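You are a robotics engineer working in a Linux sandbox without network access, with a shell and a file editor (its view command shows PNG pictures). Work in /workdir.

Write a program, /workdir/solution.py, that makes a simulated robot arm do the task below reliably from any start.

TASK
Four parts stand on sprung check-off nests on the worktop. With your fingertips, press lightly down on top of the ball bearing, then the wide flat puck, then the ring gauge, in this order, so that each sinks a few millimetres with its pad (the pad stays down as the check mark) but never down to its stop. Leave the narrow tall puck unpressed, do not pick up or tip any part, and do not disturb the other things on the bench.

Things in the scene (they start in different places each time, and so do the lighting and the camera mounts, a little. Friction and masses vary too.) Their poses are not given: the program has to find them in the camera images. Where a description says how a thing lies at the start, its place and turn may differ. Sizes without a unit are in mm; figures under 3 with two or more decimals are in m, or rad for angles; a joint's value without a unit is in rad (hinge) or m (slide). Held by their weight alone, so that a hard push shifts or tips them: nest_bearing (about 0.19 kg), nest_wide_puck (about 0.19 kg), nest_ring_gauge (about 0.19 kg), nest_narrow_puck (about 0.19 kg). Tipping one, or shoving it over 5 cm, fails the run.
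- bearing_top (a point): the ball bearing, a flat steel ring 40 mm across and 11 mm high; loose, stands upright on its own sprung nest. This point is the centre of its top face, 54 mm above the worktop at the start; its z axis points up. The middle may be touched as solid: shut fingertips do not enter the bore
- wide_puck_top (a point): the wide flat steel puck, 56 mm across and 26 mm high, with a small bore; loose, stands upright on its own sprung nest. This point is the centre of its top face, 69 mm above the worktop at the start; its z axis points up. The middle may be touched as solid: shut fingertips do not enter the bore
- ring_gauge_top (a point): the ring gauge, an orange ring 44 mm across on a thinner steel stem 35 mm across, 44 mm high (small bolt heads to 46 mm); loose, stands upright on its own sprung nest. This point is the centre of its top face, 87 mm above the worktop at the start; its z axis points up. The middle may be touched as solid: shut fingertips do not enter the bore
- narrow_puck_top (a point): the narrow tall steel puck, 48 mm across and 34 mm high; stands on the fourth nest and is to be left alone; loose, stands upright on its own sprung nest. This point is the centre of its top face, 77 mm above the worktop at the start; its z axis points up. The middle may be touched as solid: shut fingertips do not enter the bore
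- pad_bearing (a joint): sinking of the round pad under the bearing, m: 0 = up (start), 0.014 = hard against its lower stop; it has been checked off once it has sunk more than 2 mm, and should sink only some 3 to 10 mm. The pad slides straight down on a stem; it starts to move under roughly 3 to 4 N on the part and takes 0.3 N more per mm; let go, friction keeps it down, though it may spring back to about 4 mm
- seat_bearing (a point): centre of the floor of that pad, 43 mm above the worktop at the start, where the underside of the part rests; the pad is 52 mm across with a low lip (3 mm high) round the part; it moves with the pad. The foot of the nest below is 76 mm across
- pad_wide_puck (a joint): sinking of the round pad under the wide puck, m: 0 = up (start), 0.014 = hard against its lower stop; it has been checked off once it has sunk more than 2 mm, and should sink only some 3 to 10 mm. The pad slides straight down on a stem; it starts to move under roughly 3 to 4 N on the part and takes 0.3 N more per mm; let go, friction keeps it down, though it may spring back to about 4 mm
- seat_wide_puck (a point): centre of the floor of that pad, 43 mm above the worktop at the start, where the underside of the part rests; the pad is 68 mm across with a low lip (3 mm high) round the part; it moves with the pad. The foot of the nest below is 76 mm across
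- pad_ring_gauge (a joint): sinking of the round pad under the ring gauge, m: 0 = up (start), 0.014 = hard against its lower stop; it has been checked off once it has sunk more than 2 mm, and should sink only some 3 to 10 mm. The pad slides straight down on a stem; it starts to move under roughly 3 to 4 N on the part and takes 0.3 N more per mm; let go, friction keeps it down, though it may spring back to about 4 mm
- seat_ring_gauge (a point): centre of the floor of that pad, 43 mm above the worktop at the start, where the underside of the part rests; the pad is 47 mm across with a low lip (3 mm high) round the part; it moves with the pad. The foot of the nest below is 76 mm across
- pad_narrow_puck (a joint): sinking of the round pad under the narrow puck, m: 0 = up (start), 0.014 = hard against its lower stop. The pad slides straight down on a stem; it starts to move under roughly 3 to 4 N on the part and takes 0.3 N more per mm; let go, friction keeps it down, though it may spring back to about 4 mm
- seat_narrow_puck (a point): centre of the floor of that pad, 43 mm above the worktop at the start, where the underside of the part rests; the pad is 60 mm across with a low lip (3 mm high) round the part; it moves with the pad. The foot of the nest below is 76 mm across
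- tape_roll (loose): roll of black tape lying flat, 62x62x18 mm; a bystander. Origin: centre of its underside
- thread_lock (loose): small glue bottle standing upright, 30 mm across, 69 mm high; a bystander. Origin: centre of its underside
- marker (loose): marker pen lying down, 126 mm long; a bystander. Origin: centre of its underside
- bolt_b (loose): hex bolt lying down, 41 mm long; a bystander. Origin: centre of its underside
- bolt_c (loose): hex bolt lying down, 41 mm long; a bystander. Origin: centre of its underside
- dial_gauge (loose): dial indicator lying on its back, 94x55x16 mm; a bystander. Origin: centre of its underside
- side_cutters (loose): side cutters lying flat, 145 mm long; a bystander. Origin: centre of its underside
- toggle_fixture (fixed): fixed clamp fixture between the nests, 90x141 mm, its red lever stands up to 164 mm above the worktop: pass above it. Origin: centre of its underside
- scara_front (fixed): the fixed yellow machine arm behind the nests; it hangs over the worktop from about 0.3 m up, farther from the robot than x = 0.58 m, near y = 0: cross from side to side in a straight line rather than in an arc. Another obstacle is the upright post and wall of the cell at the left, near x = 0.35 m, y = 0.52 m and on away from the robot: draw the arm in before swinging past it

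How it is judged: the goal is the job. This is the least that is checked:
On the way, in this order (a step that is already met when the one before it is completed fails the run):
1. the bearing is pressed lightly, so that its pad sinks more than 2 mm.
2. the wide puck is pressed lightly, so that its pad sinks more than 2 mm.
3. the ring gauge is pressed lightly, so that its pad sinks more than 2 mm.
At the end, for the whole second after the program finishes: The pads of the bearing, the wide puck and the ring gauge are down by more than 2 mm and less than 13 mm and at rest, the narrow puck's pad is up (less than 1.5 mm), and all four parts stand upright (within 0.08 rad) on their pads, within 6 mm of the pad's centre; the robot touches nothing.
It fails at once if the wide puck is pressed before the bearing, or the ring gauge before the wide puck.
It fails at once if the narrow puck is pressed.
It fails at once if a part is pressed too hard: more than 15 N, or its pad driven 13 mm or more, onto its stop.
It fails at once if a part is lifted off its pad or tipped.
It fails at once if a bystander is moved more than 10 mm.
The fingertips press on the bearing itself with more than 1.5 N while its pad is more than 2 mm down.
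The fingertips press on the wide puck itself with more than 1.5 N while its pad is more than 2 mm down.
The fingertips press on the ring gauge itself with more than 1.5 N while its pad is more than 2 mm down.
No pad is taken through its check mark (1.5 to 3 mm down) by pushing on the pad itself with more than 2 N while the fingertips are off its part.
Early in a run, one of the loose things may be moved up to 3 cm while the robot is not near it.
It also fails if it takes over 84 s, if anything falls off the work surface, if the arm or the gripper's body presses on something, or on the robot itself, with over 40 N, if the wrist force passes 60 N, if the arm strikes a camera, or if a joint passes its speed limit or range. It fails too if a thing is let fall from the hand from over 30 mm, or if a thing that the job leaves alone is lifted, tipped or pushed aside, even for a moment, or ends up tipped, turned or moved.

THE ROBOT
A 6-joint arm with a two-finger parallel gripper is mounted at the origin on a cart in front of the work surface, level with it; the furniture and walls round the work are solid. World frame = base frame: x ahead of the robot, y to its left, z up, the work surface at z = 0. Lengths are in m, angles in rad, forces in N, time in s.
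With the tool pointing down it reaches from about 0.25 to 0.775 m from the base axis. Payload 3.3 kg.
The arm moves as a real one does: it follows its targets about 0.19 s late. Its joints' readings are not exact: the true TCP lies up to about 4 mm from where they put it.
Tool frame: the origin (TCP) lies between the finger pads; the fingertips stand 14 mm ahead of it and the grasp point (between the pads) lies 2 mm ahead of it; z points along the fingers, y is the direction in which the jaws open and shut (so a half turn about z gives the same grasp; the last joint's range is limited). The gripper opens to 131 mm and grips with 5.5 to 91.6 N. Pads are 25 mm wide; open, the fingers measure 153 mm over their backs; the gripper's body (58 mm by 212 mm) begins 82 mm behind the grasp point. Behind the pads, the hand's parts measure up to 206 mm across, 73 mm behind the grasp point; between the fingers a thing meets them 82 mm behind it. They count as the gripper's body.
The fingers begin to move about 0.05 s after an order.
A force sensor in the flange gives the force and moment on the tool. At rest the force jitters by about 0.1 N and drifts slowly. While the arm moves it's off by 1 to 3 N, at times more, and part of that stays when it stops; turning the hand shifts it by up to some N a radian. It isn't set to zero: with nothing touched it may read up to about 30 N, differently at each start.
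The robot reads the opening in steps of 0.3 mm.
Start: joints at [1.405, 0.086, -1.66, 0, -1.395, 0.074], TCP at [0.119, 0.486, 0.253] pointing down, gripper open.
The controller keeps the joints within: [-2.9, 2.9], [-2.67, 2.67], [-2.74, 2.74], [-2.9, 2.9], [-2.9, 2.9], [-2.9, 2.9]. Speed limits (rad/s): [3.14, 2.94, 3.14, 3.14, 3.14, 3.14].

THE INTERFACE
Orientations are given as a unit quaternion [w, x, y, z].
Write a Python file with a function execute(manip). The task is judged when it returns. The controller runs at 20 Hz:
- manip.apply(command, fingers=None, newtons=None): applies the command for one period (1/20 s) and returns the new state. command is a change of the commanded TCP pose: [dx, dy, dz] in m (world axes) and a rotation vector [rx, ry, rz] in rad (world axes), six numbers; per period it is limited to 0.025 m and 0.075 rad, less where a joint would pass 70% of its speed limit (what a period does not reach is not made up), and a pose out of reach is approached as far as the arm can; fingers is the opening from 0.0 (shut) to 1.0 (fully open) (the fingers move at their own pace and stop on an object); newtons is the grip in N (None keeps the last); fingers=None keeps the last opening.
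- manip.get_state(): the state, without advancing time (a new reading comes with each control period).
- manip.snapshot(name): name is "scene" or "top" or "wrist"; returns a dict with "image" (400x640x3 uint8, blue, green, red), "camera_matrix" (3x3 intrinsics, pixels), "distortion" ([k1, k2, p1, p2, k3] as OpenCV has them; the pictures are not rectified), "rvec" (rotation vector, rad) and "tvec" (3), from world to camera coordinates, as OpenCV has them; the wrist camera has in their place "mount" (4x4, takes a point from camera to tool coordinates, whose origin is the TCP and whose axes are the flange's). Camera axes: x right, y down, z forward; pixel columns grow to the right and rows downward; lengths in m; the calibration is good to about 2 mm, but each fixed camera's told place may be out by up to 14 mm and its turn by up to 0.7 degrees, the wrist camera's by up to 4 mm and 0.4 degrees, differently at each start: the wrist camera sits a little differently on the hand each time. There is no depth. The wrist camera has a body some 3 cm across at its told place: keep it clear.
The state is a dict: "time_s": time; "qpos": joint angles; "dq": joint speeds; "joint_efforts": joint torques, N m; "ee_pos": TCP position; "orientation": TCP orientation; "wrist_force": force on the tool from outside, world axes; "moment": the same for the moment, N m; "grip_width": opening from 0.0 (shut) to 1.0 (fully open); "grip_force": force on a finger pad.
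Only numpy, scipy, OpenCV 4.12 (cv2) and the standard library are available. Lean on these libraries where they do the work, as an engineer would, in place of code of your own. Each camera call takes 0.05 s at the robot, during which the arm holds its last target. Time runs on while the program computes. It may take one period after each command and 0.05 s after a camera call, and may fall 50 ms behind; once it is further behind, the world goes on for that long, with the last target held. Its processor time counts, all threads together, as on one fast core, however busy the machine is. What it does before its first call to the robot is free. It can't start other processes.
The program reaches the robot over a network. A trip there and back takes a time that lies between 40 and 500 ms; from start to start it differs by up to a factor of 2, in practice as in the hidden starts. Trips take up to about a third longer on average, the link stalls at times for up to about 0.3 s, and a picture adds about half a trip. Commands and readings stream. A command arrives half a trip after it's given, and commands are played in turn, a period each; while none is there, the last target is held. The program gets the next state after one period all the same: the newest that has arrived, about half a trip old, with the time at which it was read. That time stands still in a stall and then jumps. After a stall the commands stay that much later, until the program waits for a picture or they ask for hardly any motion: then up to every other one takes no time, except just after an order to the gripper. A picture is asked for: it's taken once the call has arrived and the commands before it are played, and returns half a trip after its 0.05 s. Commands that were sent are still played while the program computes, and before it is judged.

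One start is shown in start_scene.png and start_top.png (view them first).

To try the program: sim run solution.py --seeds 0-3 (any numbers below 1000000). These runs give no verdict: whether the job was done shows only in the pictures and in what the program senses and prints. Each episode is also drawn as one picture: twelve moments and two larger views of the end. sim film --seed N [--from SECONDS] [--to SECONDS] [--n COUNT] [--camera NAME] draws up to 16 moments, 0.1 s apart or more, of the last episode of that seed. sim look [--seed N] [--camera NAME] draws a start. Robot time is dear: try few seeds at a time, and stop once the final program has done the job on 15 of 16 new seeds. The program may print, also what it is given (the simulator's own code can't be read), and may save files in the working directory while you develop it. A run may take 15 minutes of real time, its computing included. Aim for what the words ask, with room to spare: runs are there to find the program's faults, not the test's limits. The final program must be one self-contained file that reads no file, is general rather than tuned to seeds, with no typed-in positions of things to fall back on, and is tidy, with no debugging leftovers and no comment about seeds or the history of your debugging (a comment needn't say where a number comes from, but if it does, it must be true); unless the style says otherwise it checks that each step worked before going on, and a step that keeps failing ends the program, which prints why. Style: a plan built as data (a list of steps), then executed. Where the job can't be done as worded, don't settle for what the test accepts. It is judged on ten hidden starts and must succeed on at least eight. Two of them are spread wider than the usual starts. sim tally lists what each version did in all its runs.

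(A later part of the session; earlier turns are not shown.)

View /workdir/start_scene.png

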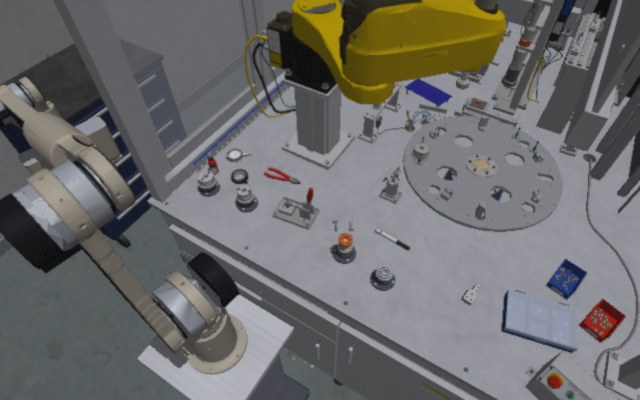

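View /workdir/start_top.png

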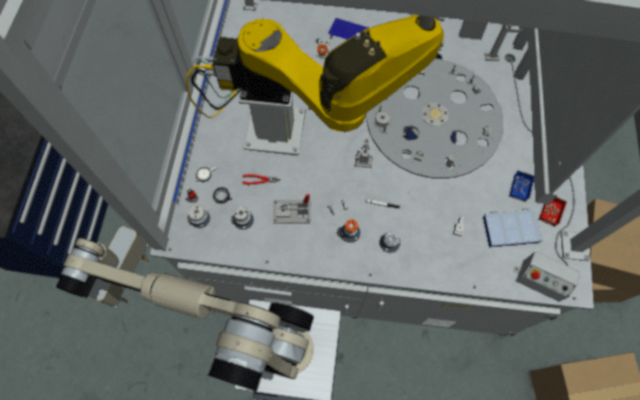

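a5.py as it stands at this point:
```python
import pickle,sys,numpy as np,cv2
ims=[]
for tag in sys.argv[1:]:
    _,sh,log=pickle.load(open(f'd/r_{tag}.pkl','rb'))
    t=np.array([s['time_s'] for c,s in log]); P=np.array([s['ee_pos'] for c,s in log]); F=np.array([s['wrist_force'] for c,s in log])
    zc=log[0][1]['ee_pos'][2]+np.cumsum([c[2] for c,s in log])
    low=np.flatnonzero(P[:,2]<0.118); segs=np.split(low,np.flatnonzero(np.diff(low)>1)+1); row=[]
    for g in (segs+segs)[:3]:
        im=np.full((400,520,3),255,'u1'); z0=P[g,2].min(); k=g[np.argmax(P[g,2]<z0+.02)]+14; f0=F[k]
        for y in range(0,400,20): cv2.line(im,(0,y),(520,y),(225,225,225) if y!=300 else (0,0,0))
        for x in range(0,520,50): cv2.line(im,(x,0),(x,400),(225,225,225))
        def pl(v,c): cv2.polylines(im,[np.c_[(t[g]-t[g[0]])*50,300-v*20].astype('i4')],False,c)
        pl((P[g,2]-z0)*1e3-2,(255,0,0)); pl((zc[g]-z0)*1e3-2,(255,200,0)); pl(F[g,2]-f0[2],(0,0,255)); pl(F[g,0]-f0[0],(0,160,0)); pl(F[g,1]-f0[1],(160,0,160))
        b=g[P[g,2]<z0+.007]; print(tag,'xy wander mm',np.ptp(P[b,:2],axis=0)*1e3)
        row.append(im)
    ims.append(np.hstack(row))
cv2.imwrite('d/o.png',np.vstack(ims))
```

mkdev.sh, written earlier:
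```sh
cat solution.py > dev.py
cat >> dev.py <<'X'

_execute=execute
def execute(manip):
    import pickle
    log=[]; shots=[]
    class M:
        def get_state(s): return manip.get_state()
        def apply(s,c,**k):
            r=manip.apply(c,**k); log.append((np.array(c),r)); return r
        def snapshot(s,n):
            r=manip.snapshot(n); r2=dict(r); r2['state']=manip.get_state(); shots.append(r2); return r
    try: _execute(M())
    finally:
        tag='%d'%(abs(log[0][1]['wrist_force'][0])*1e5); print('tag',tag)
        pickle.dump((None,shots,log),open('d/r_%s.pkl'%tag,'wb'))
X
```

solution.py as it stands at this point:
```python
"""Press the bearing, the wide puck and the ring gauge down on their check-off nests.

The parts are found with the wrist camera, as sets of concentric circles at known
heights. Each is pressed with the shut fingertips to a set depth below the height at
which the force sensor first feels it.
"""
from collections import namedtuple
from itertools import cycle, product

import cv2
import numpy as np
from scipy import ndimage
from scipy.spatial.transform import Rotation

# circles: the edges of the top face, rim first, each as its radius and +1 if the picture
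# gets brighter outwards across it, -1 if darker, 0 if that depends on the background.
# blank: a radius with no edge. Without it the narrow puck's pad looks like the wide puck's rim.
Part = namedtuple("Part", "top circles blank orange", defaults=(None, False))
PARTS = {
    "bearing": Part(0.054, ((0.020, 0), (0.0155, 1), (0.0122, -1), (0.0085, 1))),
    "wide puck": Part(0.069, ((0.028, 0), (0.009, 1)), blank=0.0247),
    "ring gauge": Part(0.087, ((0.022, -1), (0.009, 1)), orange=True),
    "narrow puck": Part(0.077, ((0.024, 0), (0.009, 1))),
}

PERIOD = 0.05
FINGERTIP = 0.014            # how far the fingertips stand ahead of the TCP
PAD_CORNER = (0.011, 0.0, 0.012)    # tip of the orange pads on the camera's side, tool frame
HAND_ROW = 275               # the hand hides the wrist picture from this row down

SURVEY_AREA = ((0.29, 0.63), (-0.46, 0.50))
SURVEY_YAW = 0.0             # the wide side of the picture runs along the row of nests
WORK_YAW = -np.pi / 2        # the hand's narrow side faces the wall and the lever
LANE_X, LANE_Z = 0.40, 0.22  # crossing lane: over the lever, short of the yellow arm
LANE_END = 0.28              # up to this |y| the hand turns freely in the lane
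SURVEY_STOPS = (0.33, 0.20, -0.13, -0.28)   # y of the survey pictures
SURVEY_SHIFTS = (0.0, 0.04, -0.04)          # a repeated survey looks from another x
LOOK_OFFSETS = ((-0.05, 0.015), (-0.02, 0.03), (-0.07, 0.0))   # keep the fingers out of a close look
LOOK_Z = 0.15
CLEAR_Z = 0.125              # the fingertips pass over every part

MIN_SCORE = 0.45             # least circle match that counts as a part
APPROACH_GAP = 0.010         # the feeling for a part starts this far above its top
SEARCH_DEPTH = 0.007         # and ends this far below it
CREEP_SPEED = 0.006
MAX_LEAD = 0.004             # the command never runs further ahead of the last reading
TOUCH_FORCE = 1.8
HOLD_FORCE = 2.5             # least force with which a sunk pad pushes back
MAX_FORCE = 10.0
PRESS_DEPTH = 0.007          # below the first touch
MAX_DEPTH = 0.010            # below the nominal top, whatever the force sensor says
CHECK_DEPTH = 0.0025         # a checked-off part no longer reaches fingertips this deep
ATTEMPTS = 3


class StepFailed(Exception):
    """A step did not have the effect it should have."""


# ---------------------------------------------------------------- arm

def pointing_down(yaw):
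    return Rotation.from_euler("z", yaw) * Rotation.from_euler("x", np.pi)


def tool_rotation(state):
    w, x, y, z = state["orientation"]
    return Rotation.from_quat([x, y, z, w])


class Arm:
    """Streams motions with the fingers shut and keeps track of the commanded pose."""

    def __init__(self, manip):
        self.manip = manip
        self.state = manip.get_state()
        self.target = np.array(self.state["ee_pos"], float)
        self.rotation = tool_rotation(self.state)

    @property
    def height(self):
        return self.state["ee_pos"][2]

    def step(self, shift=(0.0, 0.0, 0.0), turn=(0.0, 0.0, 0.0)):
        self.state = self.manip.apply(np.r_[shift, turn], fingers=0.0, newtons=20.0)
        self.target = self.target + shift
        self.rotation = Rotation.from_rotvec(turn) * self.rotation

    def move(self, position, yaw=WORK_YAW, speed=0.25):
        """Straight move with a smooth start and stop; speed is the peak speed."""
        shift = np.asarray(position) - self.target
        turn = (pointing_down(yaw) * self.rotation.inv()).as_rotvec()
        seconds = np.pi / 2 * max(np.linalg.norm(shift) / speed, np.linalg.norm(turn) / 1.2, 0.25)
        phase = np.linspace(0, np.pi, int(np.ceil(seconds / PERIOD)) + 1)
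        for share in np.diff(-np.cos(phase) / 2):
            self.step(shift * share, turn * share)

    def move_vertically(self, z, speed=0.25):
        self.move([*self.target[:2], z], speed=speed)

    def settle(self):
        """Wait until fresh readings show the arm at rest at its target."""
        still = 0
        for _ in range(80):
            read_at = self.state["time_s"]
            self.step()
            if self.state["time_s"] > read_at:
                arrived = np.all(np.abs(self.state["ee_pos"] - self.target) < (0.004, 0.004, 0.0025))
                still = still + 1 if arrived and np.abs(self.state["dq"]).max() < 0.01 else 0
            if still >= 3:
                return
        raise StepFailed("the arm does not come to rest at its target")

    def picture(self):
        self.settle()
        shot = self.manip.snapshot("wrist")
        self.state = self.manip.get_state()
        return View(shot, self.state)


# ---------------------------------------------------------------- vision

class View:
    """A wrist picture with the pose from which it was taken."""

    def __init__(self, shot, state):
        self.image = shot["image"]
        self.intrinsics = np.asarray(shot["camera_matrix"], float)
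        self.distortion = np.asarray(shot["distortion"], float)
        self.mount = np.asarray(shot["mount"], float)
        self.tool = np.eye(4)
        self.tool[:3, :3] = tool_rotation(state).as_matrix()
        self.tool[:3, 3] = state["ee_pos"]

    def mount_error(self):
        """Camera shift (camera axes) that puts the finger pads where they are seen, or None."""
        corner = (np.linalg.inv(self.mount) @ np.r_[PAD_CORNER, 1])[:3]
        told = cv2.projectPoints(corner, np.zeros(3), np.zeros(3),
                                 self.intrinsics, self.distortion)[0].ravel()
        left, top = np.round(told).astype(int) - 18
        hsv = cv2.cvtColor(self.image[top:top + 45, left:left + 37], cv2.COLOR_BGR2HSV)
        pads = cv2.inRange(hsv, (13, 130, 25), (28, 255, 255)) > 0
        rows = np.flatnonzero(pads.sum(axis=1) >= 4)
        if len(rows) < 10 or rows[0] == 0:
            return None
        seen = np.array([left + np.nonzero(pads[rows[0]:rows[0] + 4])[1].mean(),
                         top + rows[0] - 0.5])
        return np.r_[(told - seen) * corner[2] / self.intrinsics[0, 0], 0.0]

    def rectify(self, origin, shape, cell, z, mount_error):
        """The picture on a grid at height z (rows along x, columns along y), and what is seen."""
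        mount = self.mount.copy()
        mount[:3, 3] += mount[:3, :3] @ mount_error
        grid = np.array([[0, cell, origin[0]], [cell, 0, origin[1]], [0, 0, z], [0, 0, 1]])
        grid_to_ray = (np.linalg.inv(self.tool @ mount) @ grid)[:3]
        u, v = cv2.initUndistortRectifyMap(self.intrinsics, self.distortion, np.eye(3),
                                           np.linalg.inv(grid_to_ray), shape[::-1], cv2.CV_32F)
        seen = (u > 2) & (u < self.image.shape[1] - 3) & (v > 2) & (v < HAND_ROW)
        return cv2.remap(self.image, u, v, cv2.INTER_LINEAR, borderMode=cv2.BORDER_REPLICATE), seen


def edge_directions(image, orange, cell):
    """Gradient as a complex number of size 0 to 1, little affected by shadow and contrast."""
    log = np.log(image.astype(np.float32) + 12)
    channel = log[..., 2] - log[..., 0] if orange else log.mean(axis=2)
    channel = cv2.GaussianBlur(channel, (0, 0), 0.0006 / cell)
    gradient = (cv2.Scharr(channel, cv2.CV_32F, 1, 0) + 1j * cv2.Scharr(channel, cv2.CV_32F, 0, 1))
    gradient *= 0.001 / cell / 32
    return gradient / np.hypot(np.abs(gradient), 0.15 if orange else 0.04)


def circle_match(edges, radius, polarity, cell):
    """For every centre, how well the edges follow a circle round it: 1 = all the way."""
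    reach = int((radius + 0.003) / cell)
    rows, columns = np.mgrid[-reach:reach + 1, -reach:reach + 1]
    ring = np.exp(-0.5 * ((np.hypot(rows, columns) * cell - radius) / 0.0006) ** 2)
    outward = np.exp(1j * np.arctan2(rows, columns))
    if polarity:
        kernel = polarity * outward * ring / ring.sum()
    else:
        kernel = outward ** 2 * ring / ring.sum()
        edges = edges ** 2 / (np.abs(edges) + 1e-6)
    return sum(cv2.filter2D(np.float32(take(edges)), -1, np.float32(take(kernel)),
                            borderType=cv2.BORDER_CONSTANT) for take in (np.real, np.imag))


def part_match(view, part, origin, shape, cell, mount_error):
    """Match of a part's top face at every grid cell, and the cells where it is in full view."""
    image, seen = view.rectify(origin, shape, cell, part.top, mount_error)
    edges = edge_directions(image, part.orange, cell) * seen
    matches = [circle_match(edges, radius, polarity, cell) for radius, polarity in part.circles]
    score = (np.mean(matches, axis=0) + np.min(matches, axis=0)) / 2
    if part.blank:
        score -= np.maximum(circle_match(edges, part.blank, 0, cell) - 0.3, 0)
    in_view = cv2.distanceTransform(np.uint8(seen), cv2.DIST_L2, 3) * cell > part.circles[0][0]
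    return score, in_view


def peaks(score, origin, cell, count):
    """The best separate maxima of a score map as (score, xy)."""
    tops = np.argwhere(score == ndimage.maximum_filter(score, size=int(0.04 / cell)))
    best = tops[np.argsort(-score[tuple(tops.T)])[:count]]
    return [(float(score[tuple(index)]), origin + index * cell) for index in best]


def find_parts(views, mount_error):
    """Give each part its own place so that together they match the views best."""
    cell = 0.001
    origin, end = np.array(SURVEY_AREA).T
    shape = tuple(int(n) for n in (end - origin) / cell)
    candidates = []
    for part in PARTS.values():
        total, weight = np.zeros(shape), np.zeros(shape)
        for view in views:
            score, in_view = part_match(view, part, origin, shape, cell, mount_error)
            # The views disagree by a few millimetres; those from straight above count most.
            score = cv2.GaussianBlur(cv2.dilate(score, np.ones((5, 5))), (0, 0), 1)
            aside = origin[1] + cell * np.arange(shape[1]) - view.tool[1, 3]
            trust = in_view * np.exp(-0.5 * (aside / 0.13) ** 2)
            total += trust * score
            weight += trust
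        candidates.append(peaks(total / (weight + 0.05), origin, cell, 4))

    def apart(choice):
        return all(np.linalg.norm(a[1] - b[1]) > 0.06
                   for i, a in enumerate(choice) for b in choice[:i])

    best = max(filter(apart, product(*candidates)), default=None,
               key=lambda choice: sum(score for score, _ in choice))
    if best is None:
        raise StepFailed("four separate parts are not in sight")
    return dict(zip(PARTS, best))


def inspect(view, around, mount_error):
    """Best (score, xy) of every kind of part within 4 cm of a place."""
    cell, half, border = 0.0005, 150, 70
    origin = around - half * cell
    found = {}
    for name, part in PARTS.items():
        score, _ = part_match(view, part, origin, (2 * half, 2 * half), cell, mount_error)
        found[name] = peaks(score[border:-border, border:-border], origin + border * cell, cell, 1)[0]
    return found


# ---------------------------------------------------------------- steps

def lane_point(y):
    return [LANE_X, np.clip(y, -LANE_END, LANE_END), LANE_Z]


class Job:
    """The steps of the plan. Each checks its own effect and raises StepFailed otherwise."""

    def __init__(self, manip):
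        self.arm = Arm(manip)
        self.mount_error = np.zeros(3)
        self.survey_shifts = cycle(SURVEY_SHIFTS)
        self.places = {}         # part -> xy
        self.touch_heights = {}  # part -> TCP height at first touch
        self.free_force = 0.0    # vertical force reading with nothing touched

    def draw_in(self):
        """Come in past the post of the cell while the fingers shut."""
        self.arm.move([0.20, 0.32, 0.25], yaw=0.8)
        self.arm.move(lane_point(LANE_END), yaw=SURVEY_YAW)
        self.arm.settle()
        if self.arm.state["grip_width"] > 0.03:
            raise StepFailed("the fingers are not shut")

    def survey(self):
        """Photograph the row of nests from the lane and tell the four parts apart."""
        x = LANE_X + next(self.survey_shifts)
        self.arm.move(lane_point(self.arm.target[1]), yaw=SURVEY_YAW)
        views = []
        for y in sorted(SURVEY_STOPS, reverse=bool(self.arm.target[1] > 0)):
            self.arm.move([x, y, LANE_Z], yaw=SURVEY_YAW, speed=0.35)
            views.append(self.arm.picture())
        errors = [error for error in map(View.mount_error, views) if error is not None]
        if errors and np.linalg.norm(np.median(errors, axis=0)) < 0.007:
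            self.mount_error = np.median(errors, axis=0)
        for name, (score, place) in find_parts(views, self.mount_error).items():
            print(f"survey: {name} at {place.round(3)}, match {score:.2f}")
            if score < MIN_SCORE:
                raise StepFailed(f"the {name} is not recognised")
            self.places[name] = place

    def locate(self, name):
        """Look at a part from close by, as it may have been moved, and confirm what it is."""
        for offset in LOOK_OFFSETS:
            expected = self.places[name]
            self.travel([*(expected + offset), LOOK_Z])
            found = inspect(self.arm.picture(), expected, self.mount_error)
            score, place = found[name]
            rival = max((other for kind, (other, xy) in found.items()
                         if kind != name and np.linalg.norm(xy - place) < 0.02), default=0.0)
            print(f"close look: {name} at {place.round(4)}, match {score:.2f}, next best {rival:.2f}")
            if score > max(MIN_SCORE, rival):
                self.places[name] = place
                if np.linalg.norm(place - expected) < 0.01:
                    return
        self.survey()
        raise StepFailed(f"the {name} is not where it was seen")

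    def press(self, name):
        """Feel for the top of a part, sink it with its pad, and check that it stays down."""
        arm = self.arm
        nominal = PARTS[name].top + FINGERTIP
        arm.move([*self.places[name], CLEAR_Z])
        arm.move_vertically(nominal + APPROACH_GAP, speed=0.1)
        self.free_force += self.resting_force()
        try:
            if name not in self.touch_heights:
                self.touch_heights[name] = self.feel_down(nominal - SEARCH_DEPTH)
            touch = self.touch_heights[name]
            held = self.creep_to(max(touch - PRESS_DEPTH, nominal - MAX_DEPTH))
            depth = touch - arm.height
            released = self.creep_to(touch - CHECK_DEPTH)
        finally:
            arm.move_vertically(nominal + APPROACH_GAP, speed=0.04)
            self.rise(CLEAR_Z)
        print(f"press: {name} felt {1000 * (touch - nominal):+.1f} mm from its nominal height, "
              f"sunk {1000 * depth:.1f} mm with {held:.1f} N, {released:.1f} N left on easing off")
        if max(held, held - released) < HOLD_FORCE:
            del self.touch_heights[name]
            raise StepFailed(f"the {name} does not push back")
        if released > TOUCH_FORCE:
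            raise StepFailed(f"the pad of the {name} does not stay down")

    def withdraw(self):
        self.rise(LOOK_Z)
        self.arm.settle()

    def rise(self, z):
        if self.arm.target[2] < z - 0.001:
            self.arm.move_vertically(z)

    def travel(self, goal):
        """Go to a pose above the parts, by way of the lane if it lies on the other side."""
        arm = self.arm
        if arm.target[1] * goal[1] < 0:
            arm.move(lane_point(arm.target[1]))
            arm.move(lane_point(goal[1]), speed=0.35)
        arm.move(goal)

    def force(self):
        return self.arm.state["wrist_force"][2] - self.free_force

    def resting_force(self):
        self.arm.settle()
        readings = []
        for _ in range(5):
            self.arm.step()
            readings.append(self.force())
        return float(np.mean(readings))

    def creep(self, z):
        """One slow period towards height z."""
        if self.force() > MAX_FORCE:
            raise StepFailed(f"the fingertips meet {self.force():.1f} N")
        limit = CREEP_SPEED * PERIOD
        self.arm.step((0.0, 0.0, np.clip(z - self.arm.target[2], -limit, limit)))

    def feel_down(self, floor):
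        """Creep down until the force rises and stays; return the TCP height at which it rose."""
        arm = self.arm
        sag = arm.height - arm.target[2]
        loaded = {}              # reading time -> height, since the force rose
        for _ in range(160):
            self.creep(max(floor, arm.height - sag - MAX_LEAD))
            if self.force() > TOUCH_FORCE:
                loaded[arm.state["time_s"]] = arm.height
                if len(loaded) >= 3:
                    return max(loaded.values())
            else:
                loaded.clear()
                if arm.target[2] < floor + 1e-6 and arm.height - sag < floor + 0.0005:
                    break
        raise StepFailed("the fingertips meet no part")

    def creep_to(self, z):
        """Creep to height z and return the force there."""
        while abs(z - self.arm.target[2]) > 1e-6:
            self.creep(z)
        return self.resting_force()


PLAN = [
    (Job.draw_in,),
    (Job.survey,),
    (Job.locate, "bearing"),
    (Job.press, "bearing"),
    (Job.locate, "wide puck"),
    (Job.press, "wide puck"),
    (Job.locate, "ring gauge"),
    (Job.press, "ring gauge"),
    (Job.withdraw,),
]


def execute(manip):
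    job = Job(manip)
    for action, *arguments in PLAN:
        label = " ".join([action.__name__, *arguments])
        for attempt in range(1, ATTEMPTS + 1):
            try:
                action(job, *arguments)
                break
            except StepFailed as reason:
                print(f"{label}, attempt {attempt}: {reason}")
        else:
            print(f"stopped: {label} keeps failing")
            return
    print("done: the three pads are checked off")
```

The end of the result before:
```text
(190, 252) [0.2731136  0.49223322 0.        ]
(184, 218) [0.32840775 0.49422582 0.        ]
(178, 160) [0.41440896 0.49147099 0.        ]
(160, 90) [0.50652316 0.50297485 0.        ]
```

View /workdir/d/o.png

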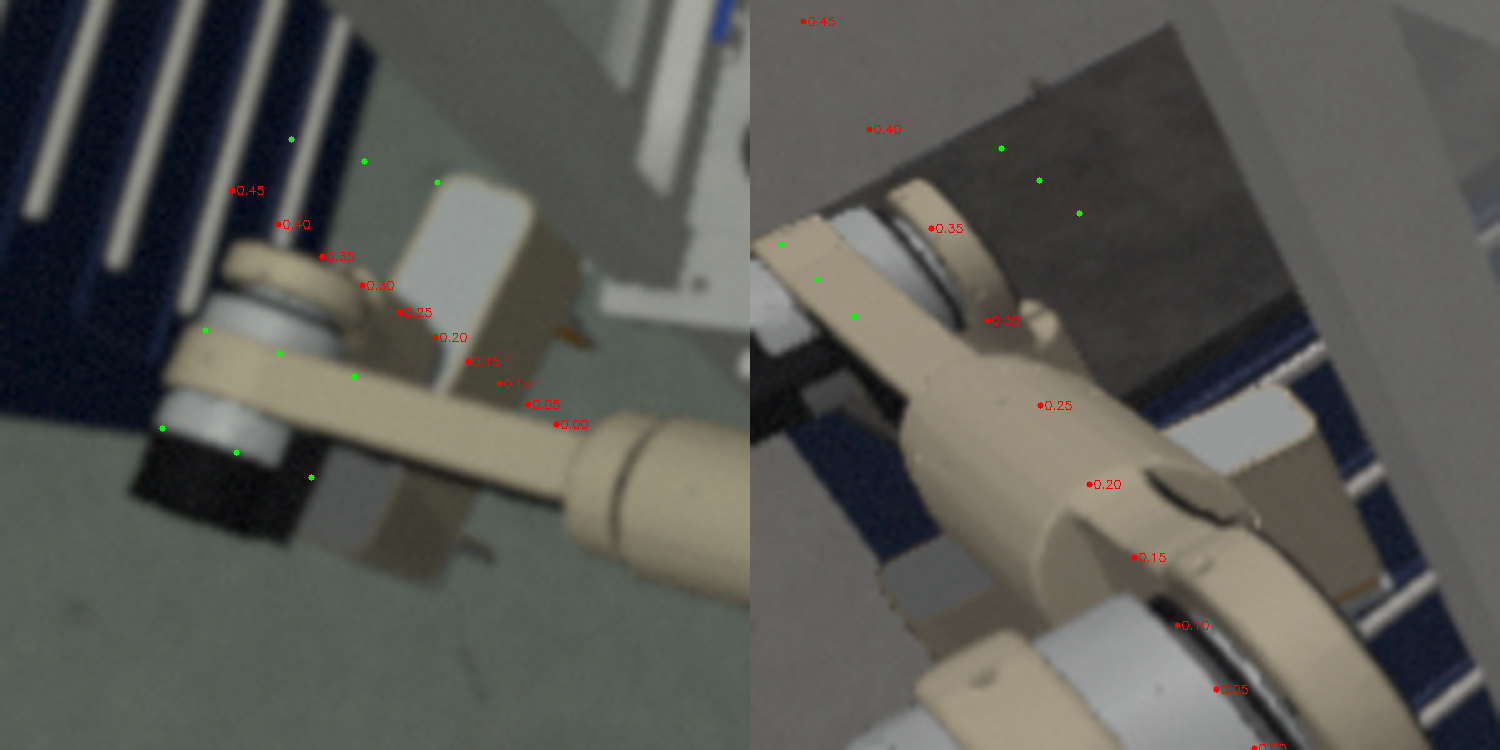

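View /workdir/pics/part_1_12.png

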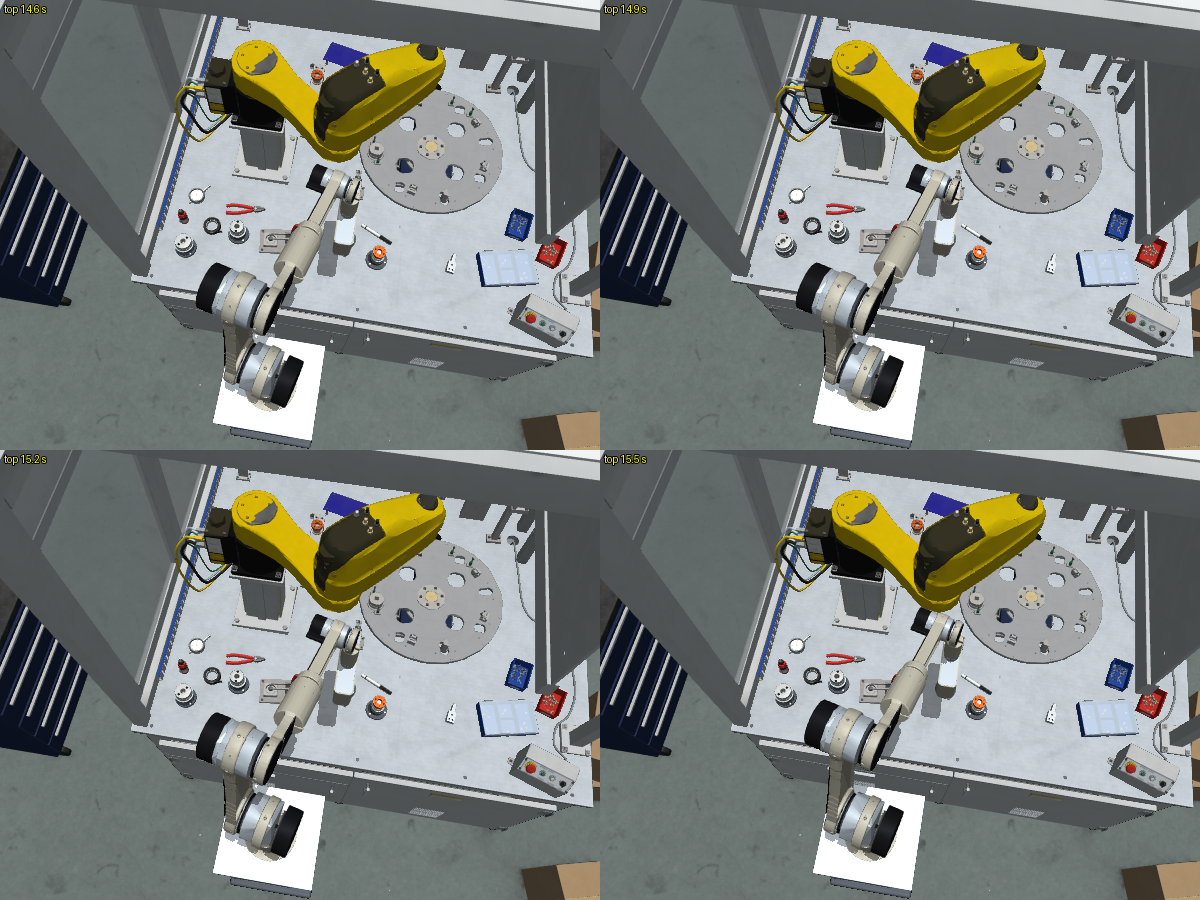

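```bash
cd /workdir; python3 - <<'E'
s=open('solution.py').read()
def R(a,b):
    global s
    assert s.count(a)==1,a
    s=s.replace(a,b)
R('''PAD_CORNER =''','''TIP_HALF_SIZE = np.array([0.008, 0.0125])   # shut fingertips along world x and y at WORK_YAW
WRIST_LENGTH = 0.35          # from the TCP up to the wrist motor, which juts out to the left
WRIST_MAX_X = 0.475          # on the right side: keeps that motor off the yellow arm
WRIST_MAX_Y = 0.32           # keeps it off the post and the wall
PAD_CORNER =''')
R("(0.33, 0.20,","(0.32, 0.20,")
R("MAX_LEAD = 0.004","MAX_LEAD = 0.005")
R("CHECK_DEPTH = 0.0025 ","CHECK_DEPTH = 0.003  ")
R('''def pointing_down(yaw):
    return Rotation.from_euler("z", yaw) * Rotation.from_euler("x", np.pi)
''','''def lean_at(position):
    """Angles by which the fingers must point towards +x and +y to keep the wrist clear."""
    limit = (WRIST_MAX_X if position[1] < 0 else np.inf, WRIST_MAX_Y)
    return np.arcsin(np.maximum(np.asarray(position[:2]) - limit, 0) / WRIST_LENGTH)


def hand_rotation(position, yaw):
    """Pointing down, but for the lean that the position calls for."""
    forward, left = lean_at(position)
    return Rotation.from_rotvec([left, -forward, 0]) * Rotation.from_euler("xz", [np.pi, yaw])


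def touching_position(place, top):
    """TCP position at which the fingertips just touch the middle of a top face."""
    lean = lean_at(place)
    # Leaning fingertips touch with their trailing edge: bring it halfway to the middle.
    shift = TIP_HALF_SIZE / 2 * np.minimum(lean / 0.15, 1) - FINGERTIP * np.sin(lean)
    drop = FINGERTIP * np.cos(np.linalg.norm(lean)) + TIP_HALF_SIZE @ np.sin(lean)
    return np.r_[place + shift, top + drop]
''')
R("turn = (pointing_down(yaw) *","turn = (hand_rotation(position, yaw) *")
R('''    def settle(self):
        """Wait until fresh readings show the arm at rest at its target."""''','''    def settle(self, tolerance=0.006):
        """Wait until fresh readings show the arm at rest at its target."""''')
R('''np.all(np.abs(self.state["ee_pos"] - self.target) < (0.004, 0.004, 0.0025))''','''np.abs(self.state["ee_pos"] - self.target).max() < tolerance''')
a=s.index('        nominal = PARTS[name].top + FINGERTIP'); b=s.index('    def travel(')
s=s[:a]+'''        x, y, nominal = touching_position(self.places[name], PARTS[name].top)
        arm.move([x, y, CLEAR_Z])
        arm.move_vertically(nominal + APPROACH_GAP, speed=0.1)
        try:
            self.free_force += self.resting_force()
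            if name not in self.touch_heights:
                self.touch_heights[name] = self.feel_down(nominal - SEARCH_DEPTH)
            touch = self.touch_heights[name]
            bottom = max(touch - PRESS_DEPTH, nominal - MAX_DEPTH)
            while abs(arm.target[2] - bottom) > 1e-6:
                self.creep(bottom)
            held, depth = self.resting_force(), touch - arm.height
            # Lift well clear before probing, as the joints stick on short reversals.
            arm.move_vertically(touch + 0.005, speed=0.03)
            arm.move_vertically(touch - CHECK_DEPTH, speed=0.015)
            probed, probe_depth = self.resting_force(), touch - arm.height
        finally:
            arm.move_vertically(nominal + APPROACH_GAP, speed=0.04)
            arm.move_vertically(CLEAR_Z)
        print(f"press: {name} felt {1000 * (touch - nominal):+.1f} mm from its nominal height, "
              f"sunk {1000 * depth:.1f} mm with {held:.1f} N, "
              f"then {probed:.1f} N at {1000 * probe_depth:.1f} mm")
        if max(held, held - probed) < HOLD_FORCE:
            del self.touch_heights[name]
            raise StepFailed(f"the {name} does not push back")
        if probed > TOUCH_FORCE:
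            raise StepFailed(f"the pad of the {name} does not stay down")

    def withdraw(self):
        self.arm.move(lane_point(self.arm.target[1]))
        self.arm.settle()

'''+s[b:]
a=s.index('    def creep_to('); b=s.index('PLAN = [')
s=s[:a]+'\n'+s[b:]
R('''        self.arm.settle()
        readings = []''','''        self.arm.settle(tolerance=0.003)
        readings = []''')
open('solution.py','w').write(s)
E
python3 -c "
import solution as S,numpy as np
for p in ([.56,-.17,0],[.41,.41,0],[.4,.2,0]): print(S.hand_rotation(p,S.WORK_YAW).as_matrix().round(2),S.touching_position(np.array(p[:2]),.054))"
sh mkdev.sh; sim run dev.py --seeds 12-13
```

```text
[[ 0.   -0.97  0.24]
 [-1.   -0.    0.  ]
 [ 0.   -0.24 -0.97]] [ 0.5606     -0.17        0.06952373]
[[ 0.   -1.   -0.  ]
 [-0.97 -0.    0.26]
 [-0.26  0.   -0.97]] [0.41       0.41265    0.07074351]
[[ 0. -1. -0.]
 [-1. -0. -0.]
 [ 0.  0. -1.]] [0.4   0.2   0.068]
seed 12: ran (51.68 s, 1.2 s of it while the program computed)
  peaks (forces smoothed over 0.04 s; joint_speed as a share of its limit): {'wrist_N': 5.38, 'joint_speed': 0.43}
  printed:
    survey: bearing at [ 0.543 -0.175], match 0.72
    survey: wide puck at [0.414 0.384], match 0.71
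    survey: ring gauge at [ 0.481 -0.295], match 0.90
    survey: narrow puck at [0.496 0.208], match 0.70
    close look: bearing at [ 0.5415 -0.1755], match 0.80, next best 0.30
    press: bearing felt +1.6 mm from its nominal height, sunk 6.5 mm with 5.3 N, then 0.0 N at 2.4 mm
    close look: wide puck at [0.4135 0.383 ], match 0.82, next best 0.46
    press: wide puck felt +1.5 mm from its nominal height, sunk 6.5 mm with 5.1 N, then -0.1 N at 2.4 mm
    close look: ring gauge at [ 0.48  -0.295], match 0.88, next best 0.36
    press: ring gauge felt +1.3 mm from its nominal height, sunk 6.4 mm with 5.2 N, then -0.2 N at 2.5 mm
    done: the three pads are checked off
    tag 221522
seed 13: ran (52.31 s, 1.48 s of it while the program computed)
  peaks (forces smoothed over 0.04 s; joint_speed as a share of its limit): {'wrist_N': 5.65, 'joint_speed': 0.37}
  printed:
    survey: bearing at [0.55  0.377], match 0.80
    survey: wide puck at [0.409 0.2  ], match 0.68
    survey: ring gauge at [ 0.435 -0.153], match 0.84
    survey: narrow puck at [ 0.384 -0.333], match 0.68
    close look: bearing at [0.548  0.3765], match 0.72, next best 0.34
    press: bearing felt +2.1 mm from its nominal height, sunk 6.5 mm with 5.3 N, then 0.1 N at 2.4 mm
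    close look: wide puck at [0.407 0.2  ], match 0.67, next best 0.36
    press: wide puck felt +1.4 mm from its nominal height, sunk 6.5 mm with 5.6 N, then -0.4 N at 2.5 mm
    close look: ring gauge at [ 0.434 -0.154], match 0.75, next best 0.35
    press: ring gauge felt +1.1 mm from its nominal height, sunk 6.5 mm with 5.0 N, then 0.0 N at 2.5 mm
    done: the three pads are checked off
    tag 139459
seed 12 drawn, picture: /workdir/pics/film_12_12.png
seed 13 drawn, picture: /workdir/pics/film_12_13.png
2 run
```

```bash
cd /workdir; python3 - <<'E'
import pickle,numpy as np
_,sh,log=pickle.load(open('d/r_221522.pkl','rb'))
t=np.array([s['time_s'] for c,s in log]); z=np.array([s['ee_pos'][2] for c,s in log])
low=np.flatnonzero(z<0.118)
print([round(t[g[np.argmin(z[g])]],1) for g in np.split(low,np.flatnonzero(np.diff(low)>1)+1)])
E
python3 a5.py 221522 139459;  sim film --seed 12 --from 14 --to 49 --n 12 --camera top; sim film --seed 12 --from 16 --to 49 --n 16 --camera wrist
```

View /workdir/d/o.png

```text
[np.float64(19.6), np.float64(33.1), np.float64(46.3)]
221522 xy wander mm [4.84709768 1.61823105]
221522 xy wander mm [3.66811911 2.21827652]
221522 xy wander mm [3.58943658 1.9162138 ]
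139459 xy wander mm [4.13398808 2.29792919]
139459 xy wander mm [3.73630841 2.38119358]
139459 xy wander mm [4.06476503 1.07482419]
picture: /workdir/pics/part_3_12.png
picture: /workdir/pics/part_4_12.png
```

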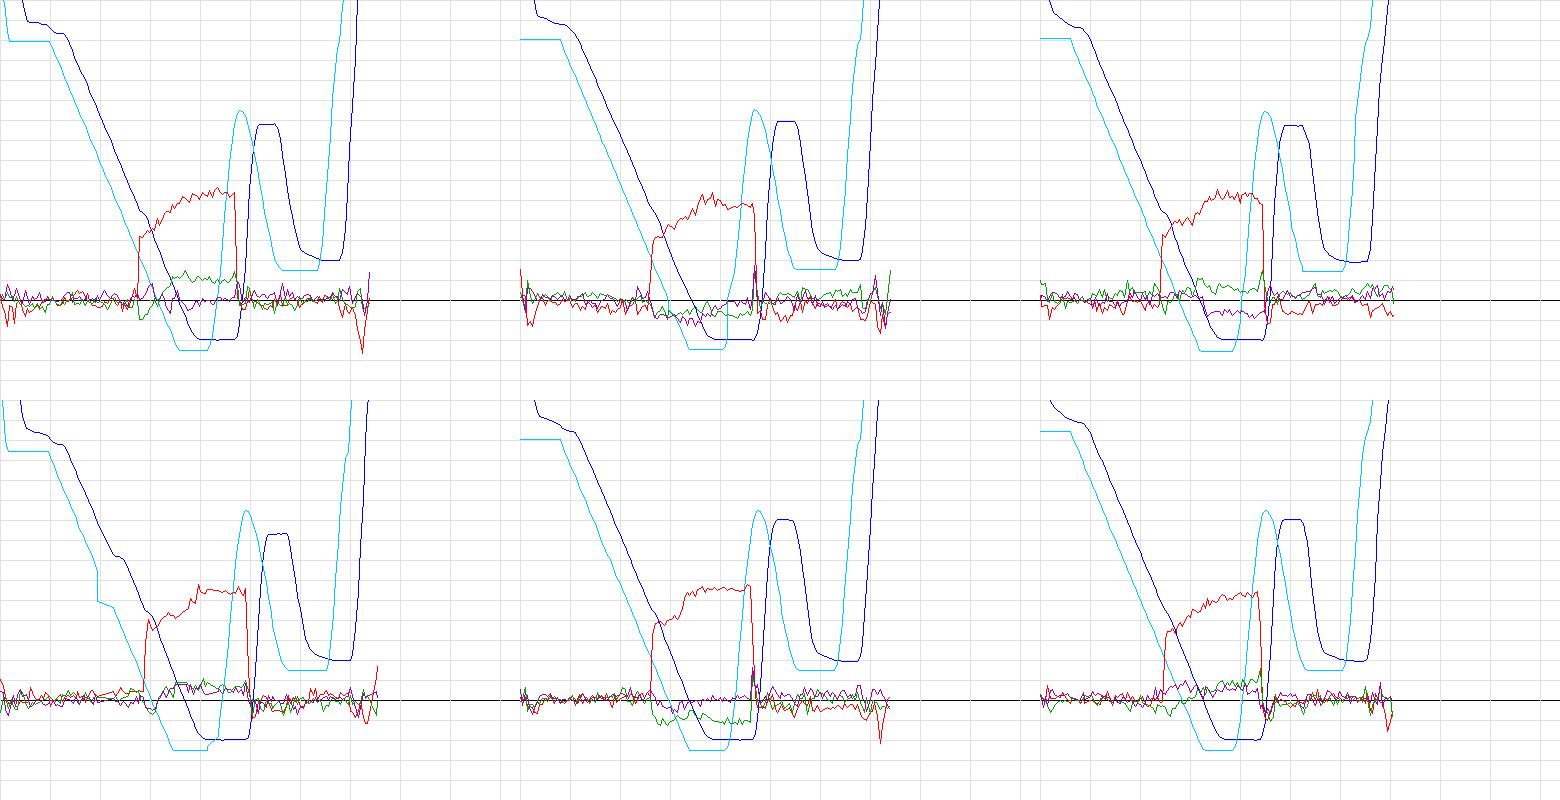

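```bash
cd /workdir; sim film --seed 12 --from 19.6 --to 46.4 --n 3 --camera wrist; sim film --seed 12 --from 19.6 --to 46.4 --n 3 --camera top; sim film --seed 12 --from 19.6 --to 46.4 --n 3 --camera scene; python3 -c "
import cv2,numpy as np
cv2.imwrite('d/o.png',np.vstack([cv2.resize(i,(1500,int(i.shape[0]*1500/i.shape[1]))) for i in [cv2.imread('pics/part_%d_12.png'%k) for k in (5,6)]]))"
```

View /workdir/d/o.png

```text
picture: /workdir/pics/part_5_12.png
picture: /workdir/pics/part_6_12.png
picture: /workdir/pics/part_7_12.png
```

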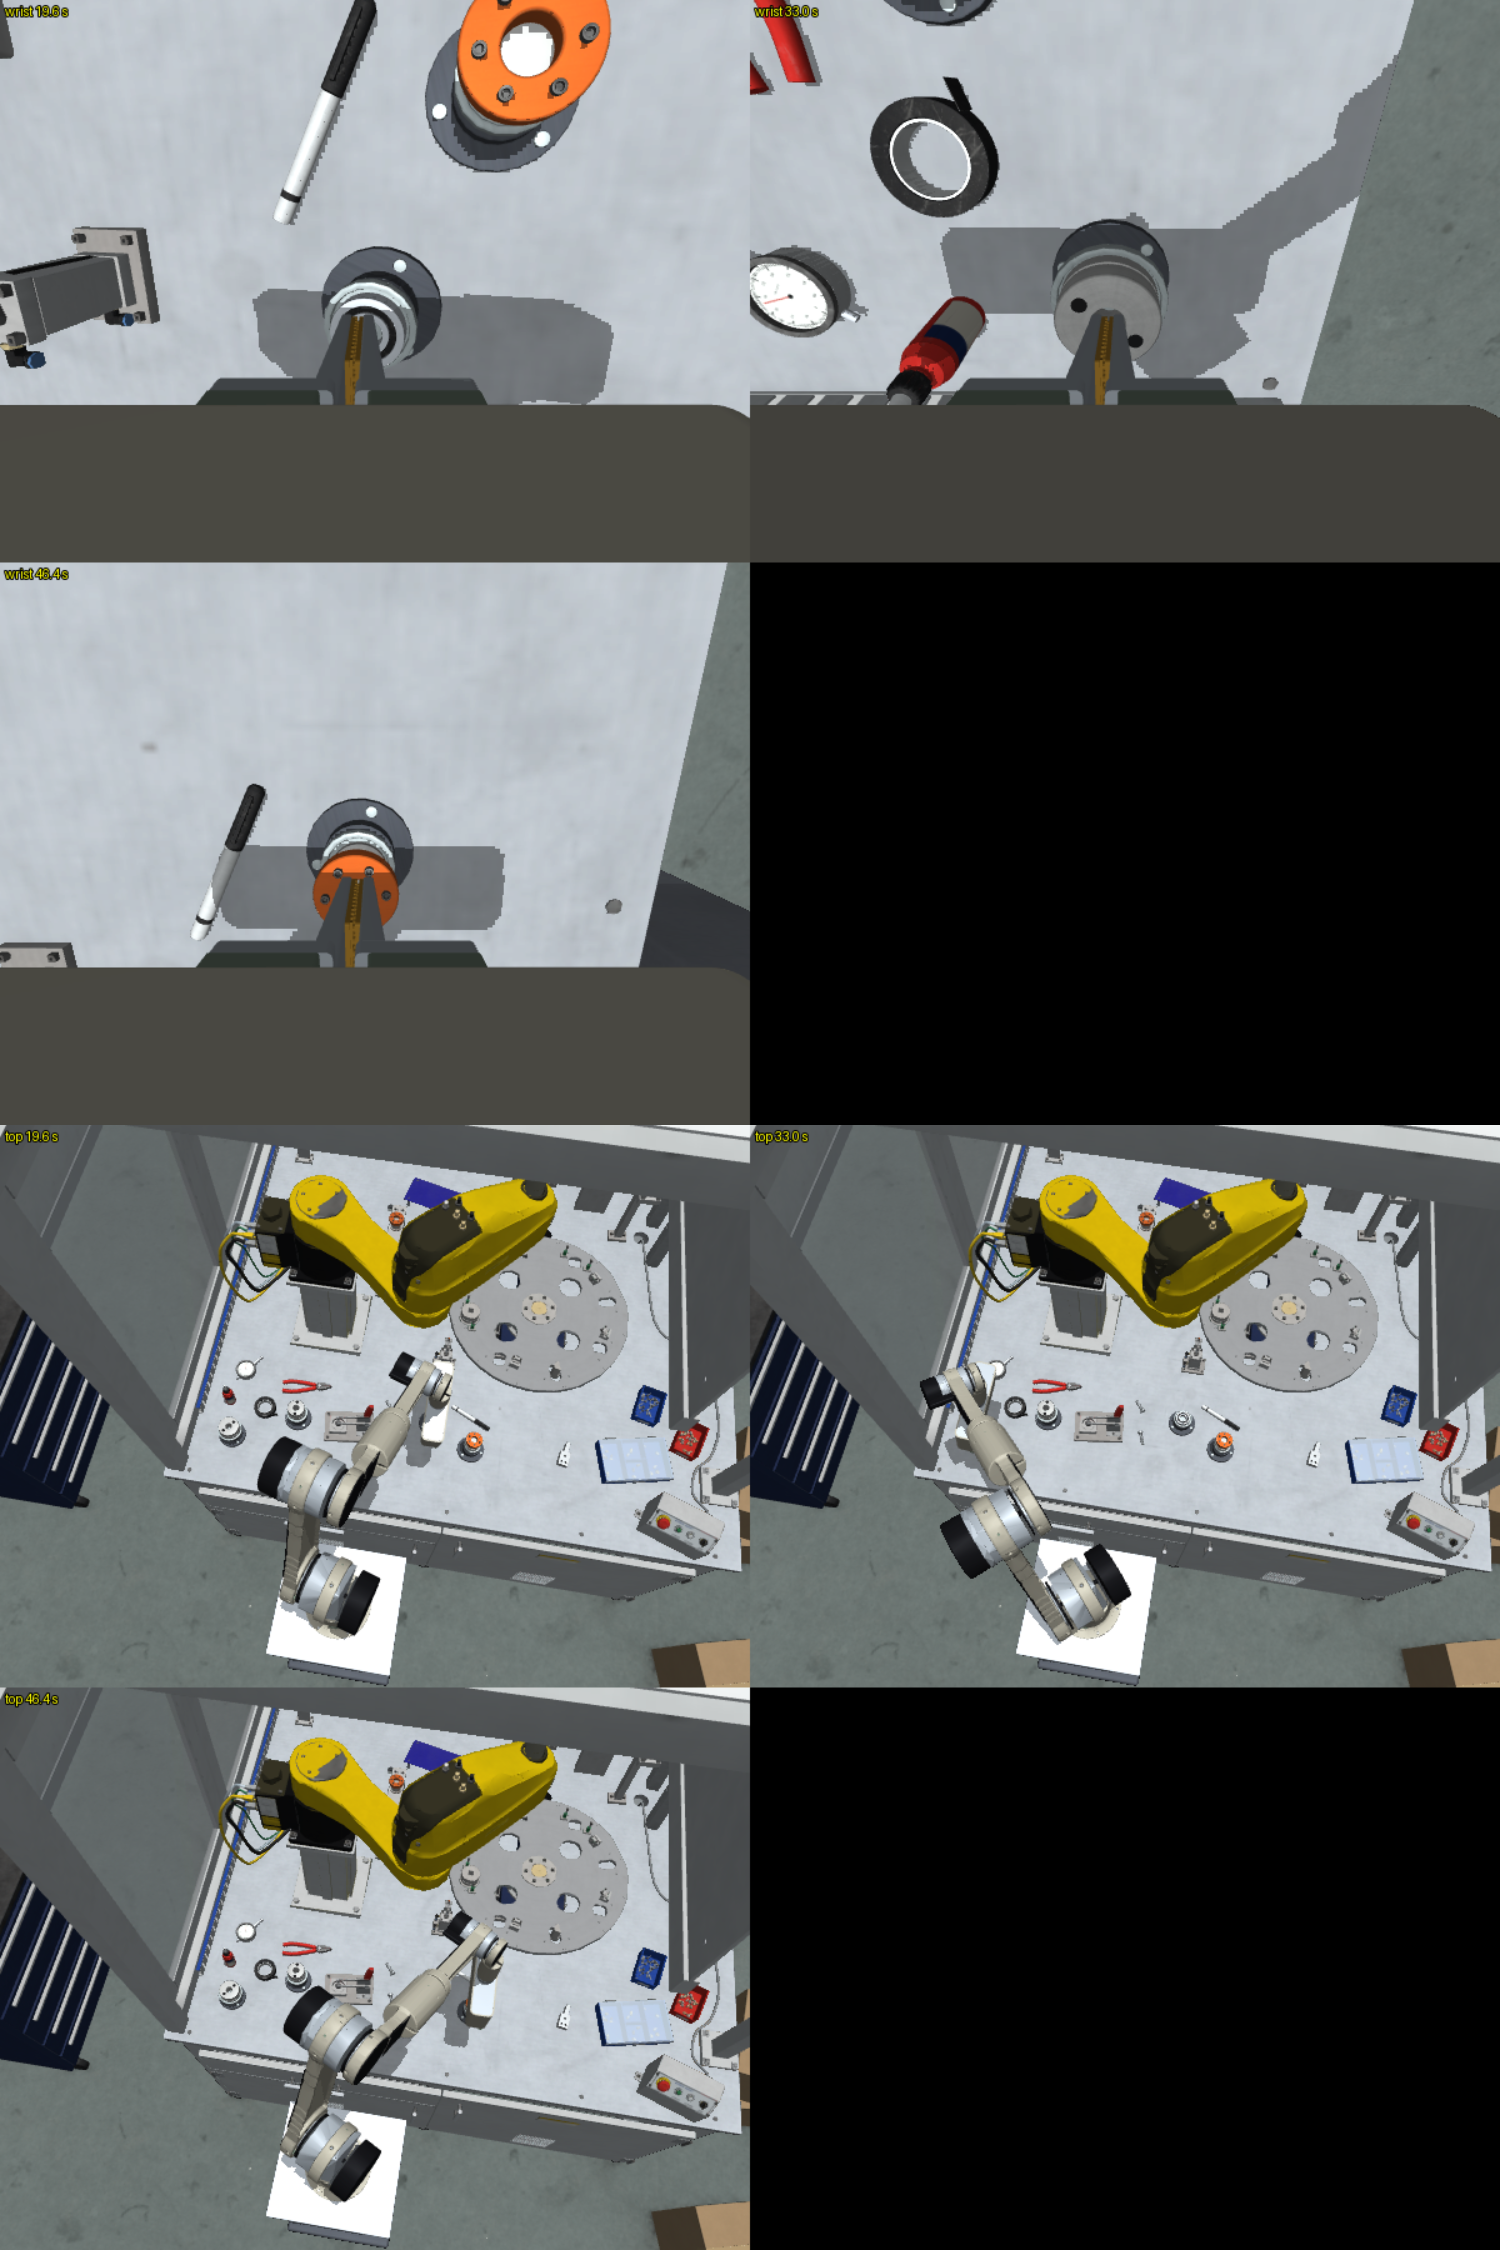

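```bash
cd /workdir; sh mkdev.sh; cat >> dev.py <<'E'
def again(job):
    for y in sorted(SURVEY_STOPS, reverse=True):
        job.arm.move([LANE_X, y, LANE_Z], yaw=SURVEY_YAW, speed=0.35); job.arm.picture()
PLAN.append((again,))
E
sim run dev.py --seeds 20-22 | tee d/last.txt
cat > a7.py <<'E'
import pickle,sys,numpy as np,solution as S
from scipy import ndimage
np.set_printoptions(precision=1,suppress=True)
def tri(V,part,p,e):
    pts=[];cams=[]
    for v in sorted(V,key=lambda v:abs(v.tool[1,3]-p[1]))[:2]:
        c=0.00025;o=p-200*c
        sc,_=S.part_match(v,part,o,(400,400),c,e); i=np.unravel_index(np.argmax(sc),sc.shape)
        pts.append(np.r_[o+np.array(i)*c,part.top]); cams.append((v.tool@v.mount)[:3,3])
    A=0;b=0
    for q,c in zip(pts,cams):
        d=(q-c)/np.linalg.norm(q-c); M=np.eye(3)-np.outer(d,d); A=A+M; b=b+M@q
    return np.linalg.solve(A,b)
for tag in sys.argv[1:]:
    V=[S.View(v,v['state']) for v in pickle.load(open(f'd/r_{tag}.pkl','rb'))[1]]
    e=V[0].mount_error(); r=S.find_parts(V[:4],e); print(tag,e*1e3)
    for n,(s,p) in r.items(): print('  ',n,(tri(V[-4:],S.PARTS[n],p,e)-tri(V[:4],S.PARTS[n],p,e))*1e3)
E
python3 a7.py $(awk '/tag/{print $2}' d/last.txt)
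```

```text
seed 20: ran (60.75 s, 1.98 s of it while the program computed)
  peaks (forces smoothed over 0.04 s; joint_speed as a share of its limit): {'wrist_N': 5.19, 'joint_speed': 0.32}
  printed:
    survey: bearing at [ 0.415 -0.415], match 0.83
    survey: wide puck at [0.442 0.185], match 0.71
    survey: ring gauge at [ 0.532 -0.211], match 0.86
    survey: narrow puck at [0.448 0.299], match 0.72
    close look: bearing at [ 0.4155 -0.4135], match 0.90, next best 0.41
    press: bearing felt +2.0 mm from its nominal height, sunk 6.4 mm with 5.3 N, then 0.1 N at 2.4 mm
    close look: wide puck at [0.443  0.1845], match 0.71, next best 0.38
    press: wide puck felt +1.5 mm from its nominal height, sunk 6.5 mm with 4.5 N, then -0.6 N at 2.5 mm
    close look: ring gauge at [ 0.532  -0.2105], match 0.72, next best 0.35
    press: ring gauge felt +1.1 mm from its nominal height, sunk 6.4 mm with 5.2 N, then 0.4 N at 2.5 mm
    done: the three pads are checked off
    tag 554836
seed 21: ran (58.1 s, 2.08 s of it while the program computed)
  peaks (forces smoothed over 0.04 s; joint_speed as a share of its limit): {'wrist_N': 5.44, 'joint_speed': 0.41}
  printed:
    survey: bearing at [ 0.513 -0.22 ], match 0.86
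    survey: wide puck at [ 0.499 -0.374], match 0.76
    survey: ring gauge at [0.538 0.222], match 0.92
    survey: narrow puck at [0.433 0.264], match 0.79
    close look: bearing at [ 0.511 -0.22 ], match 0.93, next best 0.38
    press: bearing felt +1.7 mm from its nominal height, sunk 6.4 mm with 4.9 N, then -0.7 N at 2.4 mm
    close look: wide puck at [ 0.4975 -0.373 ], match 0.80, next best 0.49
    press: wide puck felt +2.0 mm from its nominal height, sunk 6.5 mm with 5.1 N, then 0.2 N at 2.4 mm
    close look: ring gauge at [0.537 0.222], match 0.94, next best 0.35
    press: ring gauge felt +1.5 mm from its nominal height, sunk 6.5 mm with 5.2 N, then -0.2 N at 2.4 mm
    done: the three pads are checked off
    tag 333237
seed 22: ran (59.85 s, 2.02 s of it while the program computed)
  peaks (forces smoothed over 0.04 s; joint_speed as a share of its limit): {'wrist_N': 5.24, 'joint_speed': 0.37}
  printed:
    survey: bearing at [0.49  0.252], match 0.64
    survey: wide puck at [0.427 0.337], match 0.72
    survey: ring gauge at [ 0.441 -0.126], match 0.91
    survey: narrow puck at [ 0.433 -0.302], match 0.70
    close look: bearing at [0.49   0.2525], match 0.77, next best 0.33
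    press: bearing felt +1.9 mm from its nominal height, sunk 6.5 mm with 5.2 N, then -0.1 N at 2.5 mm
    close look: wide puck at [0.4275 0.337 ], match 0.72, next best 0.51
    press: wide puck felt +1.6 mm from its nominal height, sunk 6.5 mm with 5.0 N, then -0.1 N at 2.5 mm
    close look: ring gauge at [ 0.4395 -0.1265], match 0.87, next best 0.38
    press: ring gauge felt +0.9 mm from its nominal height, sunk 6.4 mm with 5.0 N, then -0.1 N at 2.4 mm
    done: the three pads are checked off
    tag 209515
seed 20 drawn, picture: /workdir/pics/film_15_20.png
seed 21 drawn, picture: /workdir/pics/film_15_21.png
seed 22 drawn, picture: /workdir/pics/film_15_22.png
3 run
554836 [1.4 0.7 0. ]
   bearing [-0.6  0.9 -5.7]
   wide puck [-0.5  0.4 -3.9]
   ring gauge [-0.8  0.3 -6.1]
   narrow puck [-0.  0.  0.]
333237 [1.1 2.1 0. ]
   bearing [-0.7  0.2 -5.1]
   wide puck [-0.3  0.3 -3.6]
   ring gauge [-1.2 -0.5 -5.2]
   narrow puck [-0.1 -0.1 -0.7]
209515 [0.7 0.7 0. ]
   bearing [-1.1 -0.6 -3.6]
   wide puck [-0.3  0.1 -5.4]
   ring gauge [-0.8  0.2 -5.7]
   narrow puck [0.1 0.  0.5]
```

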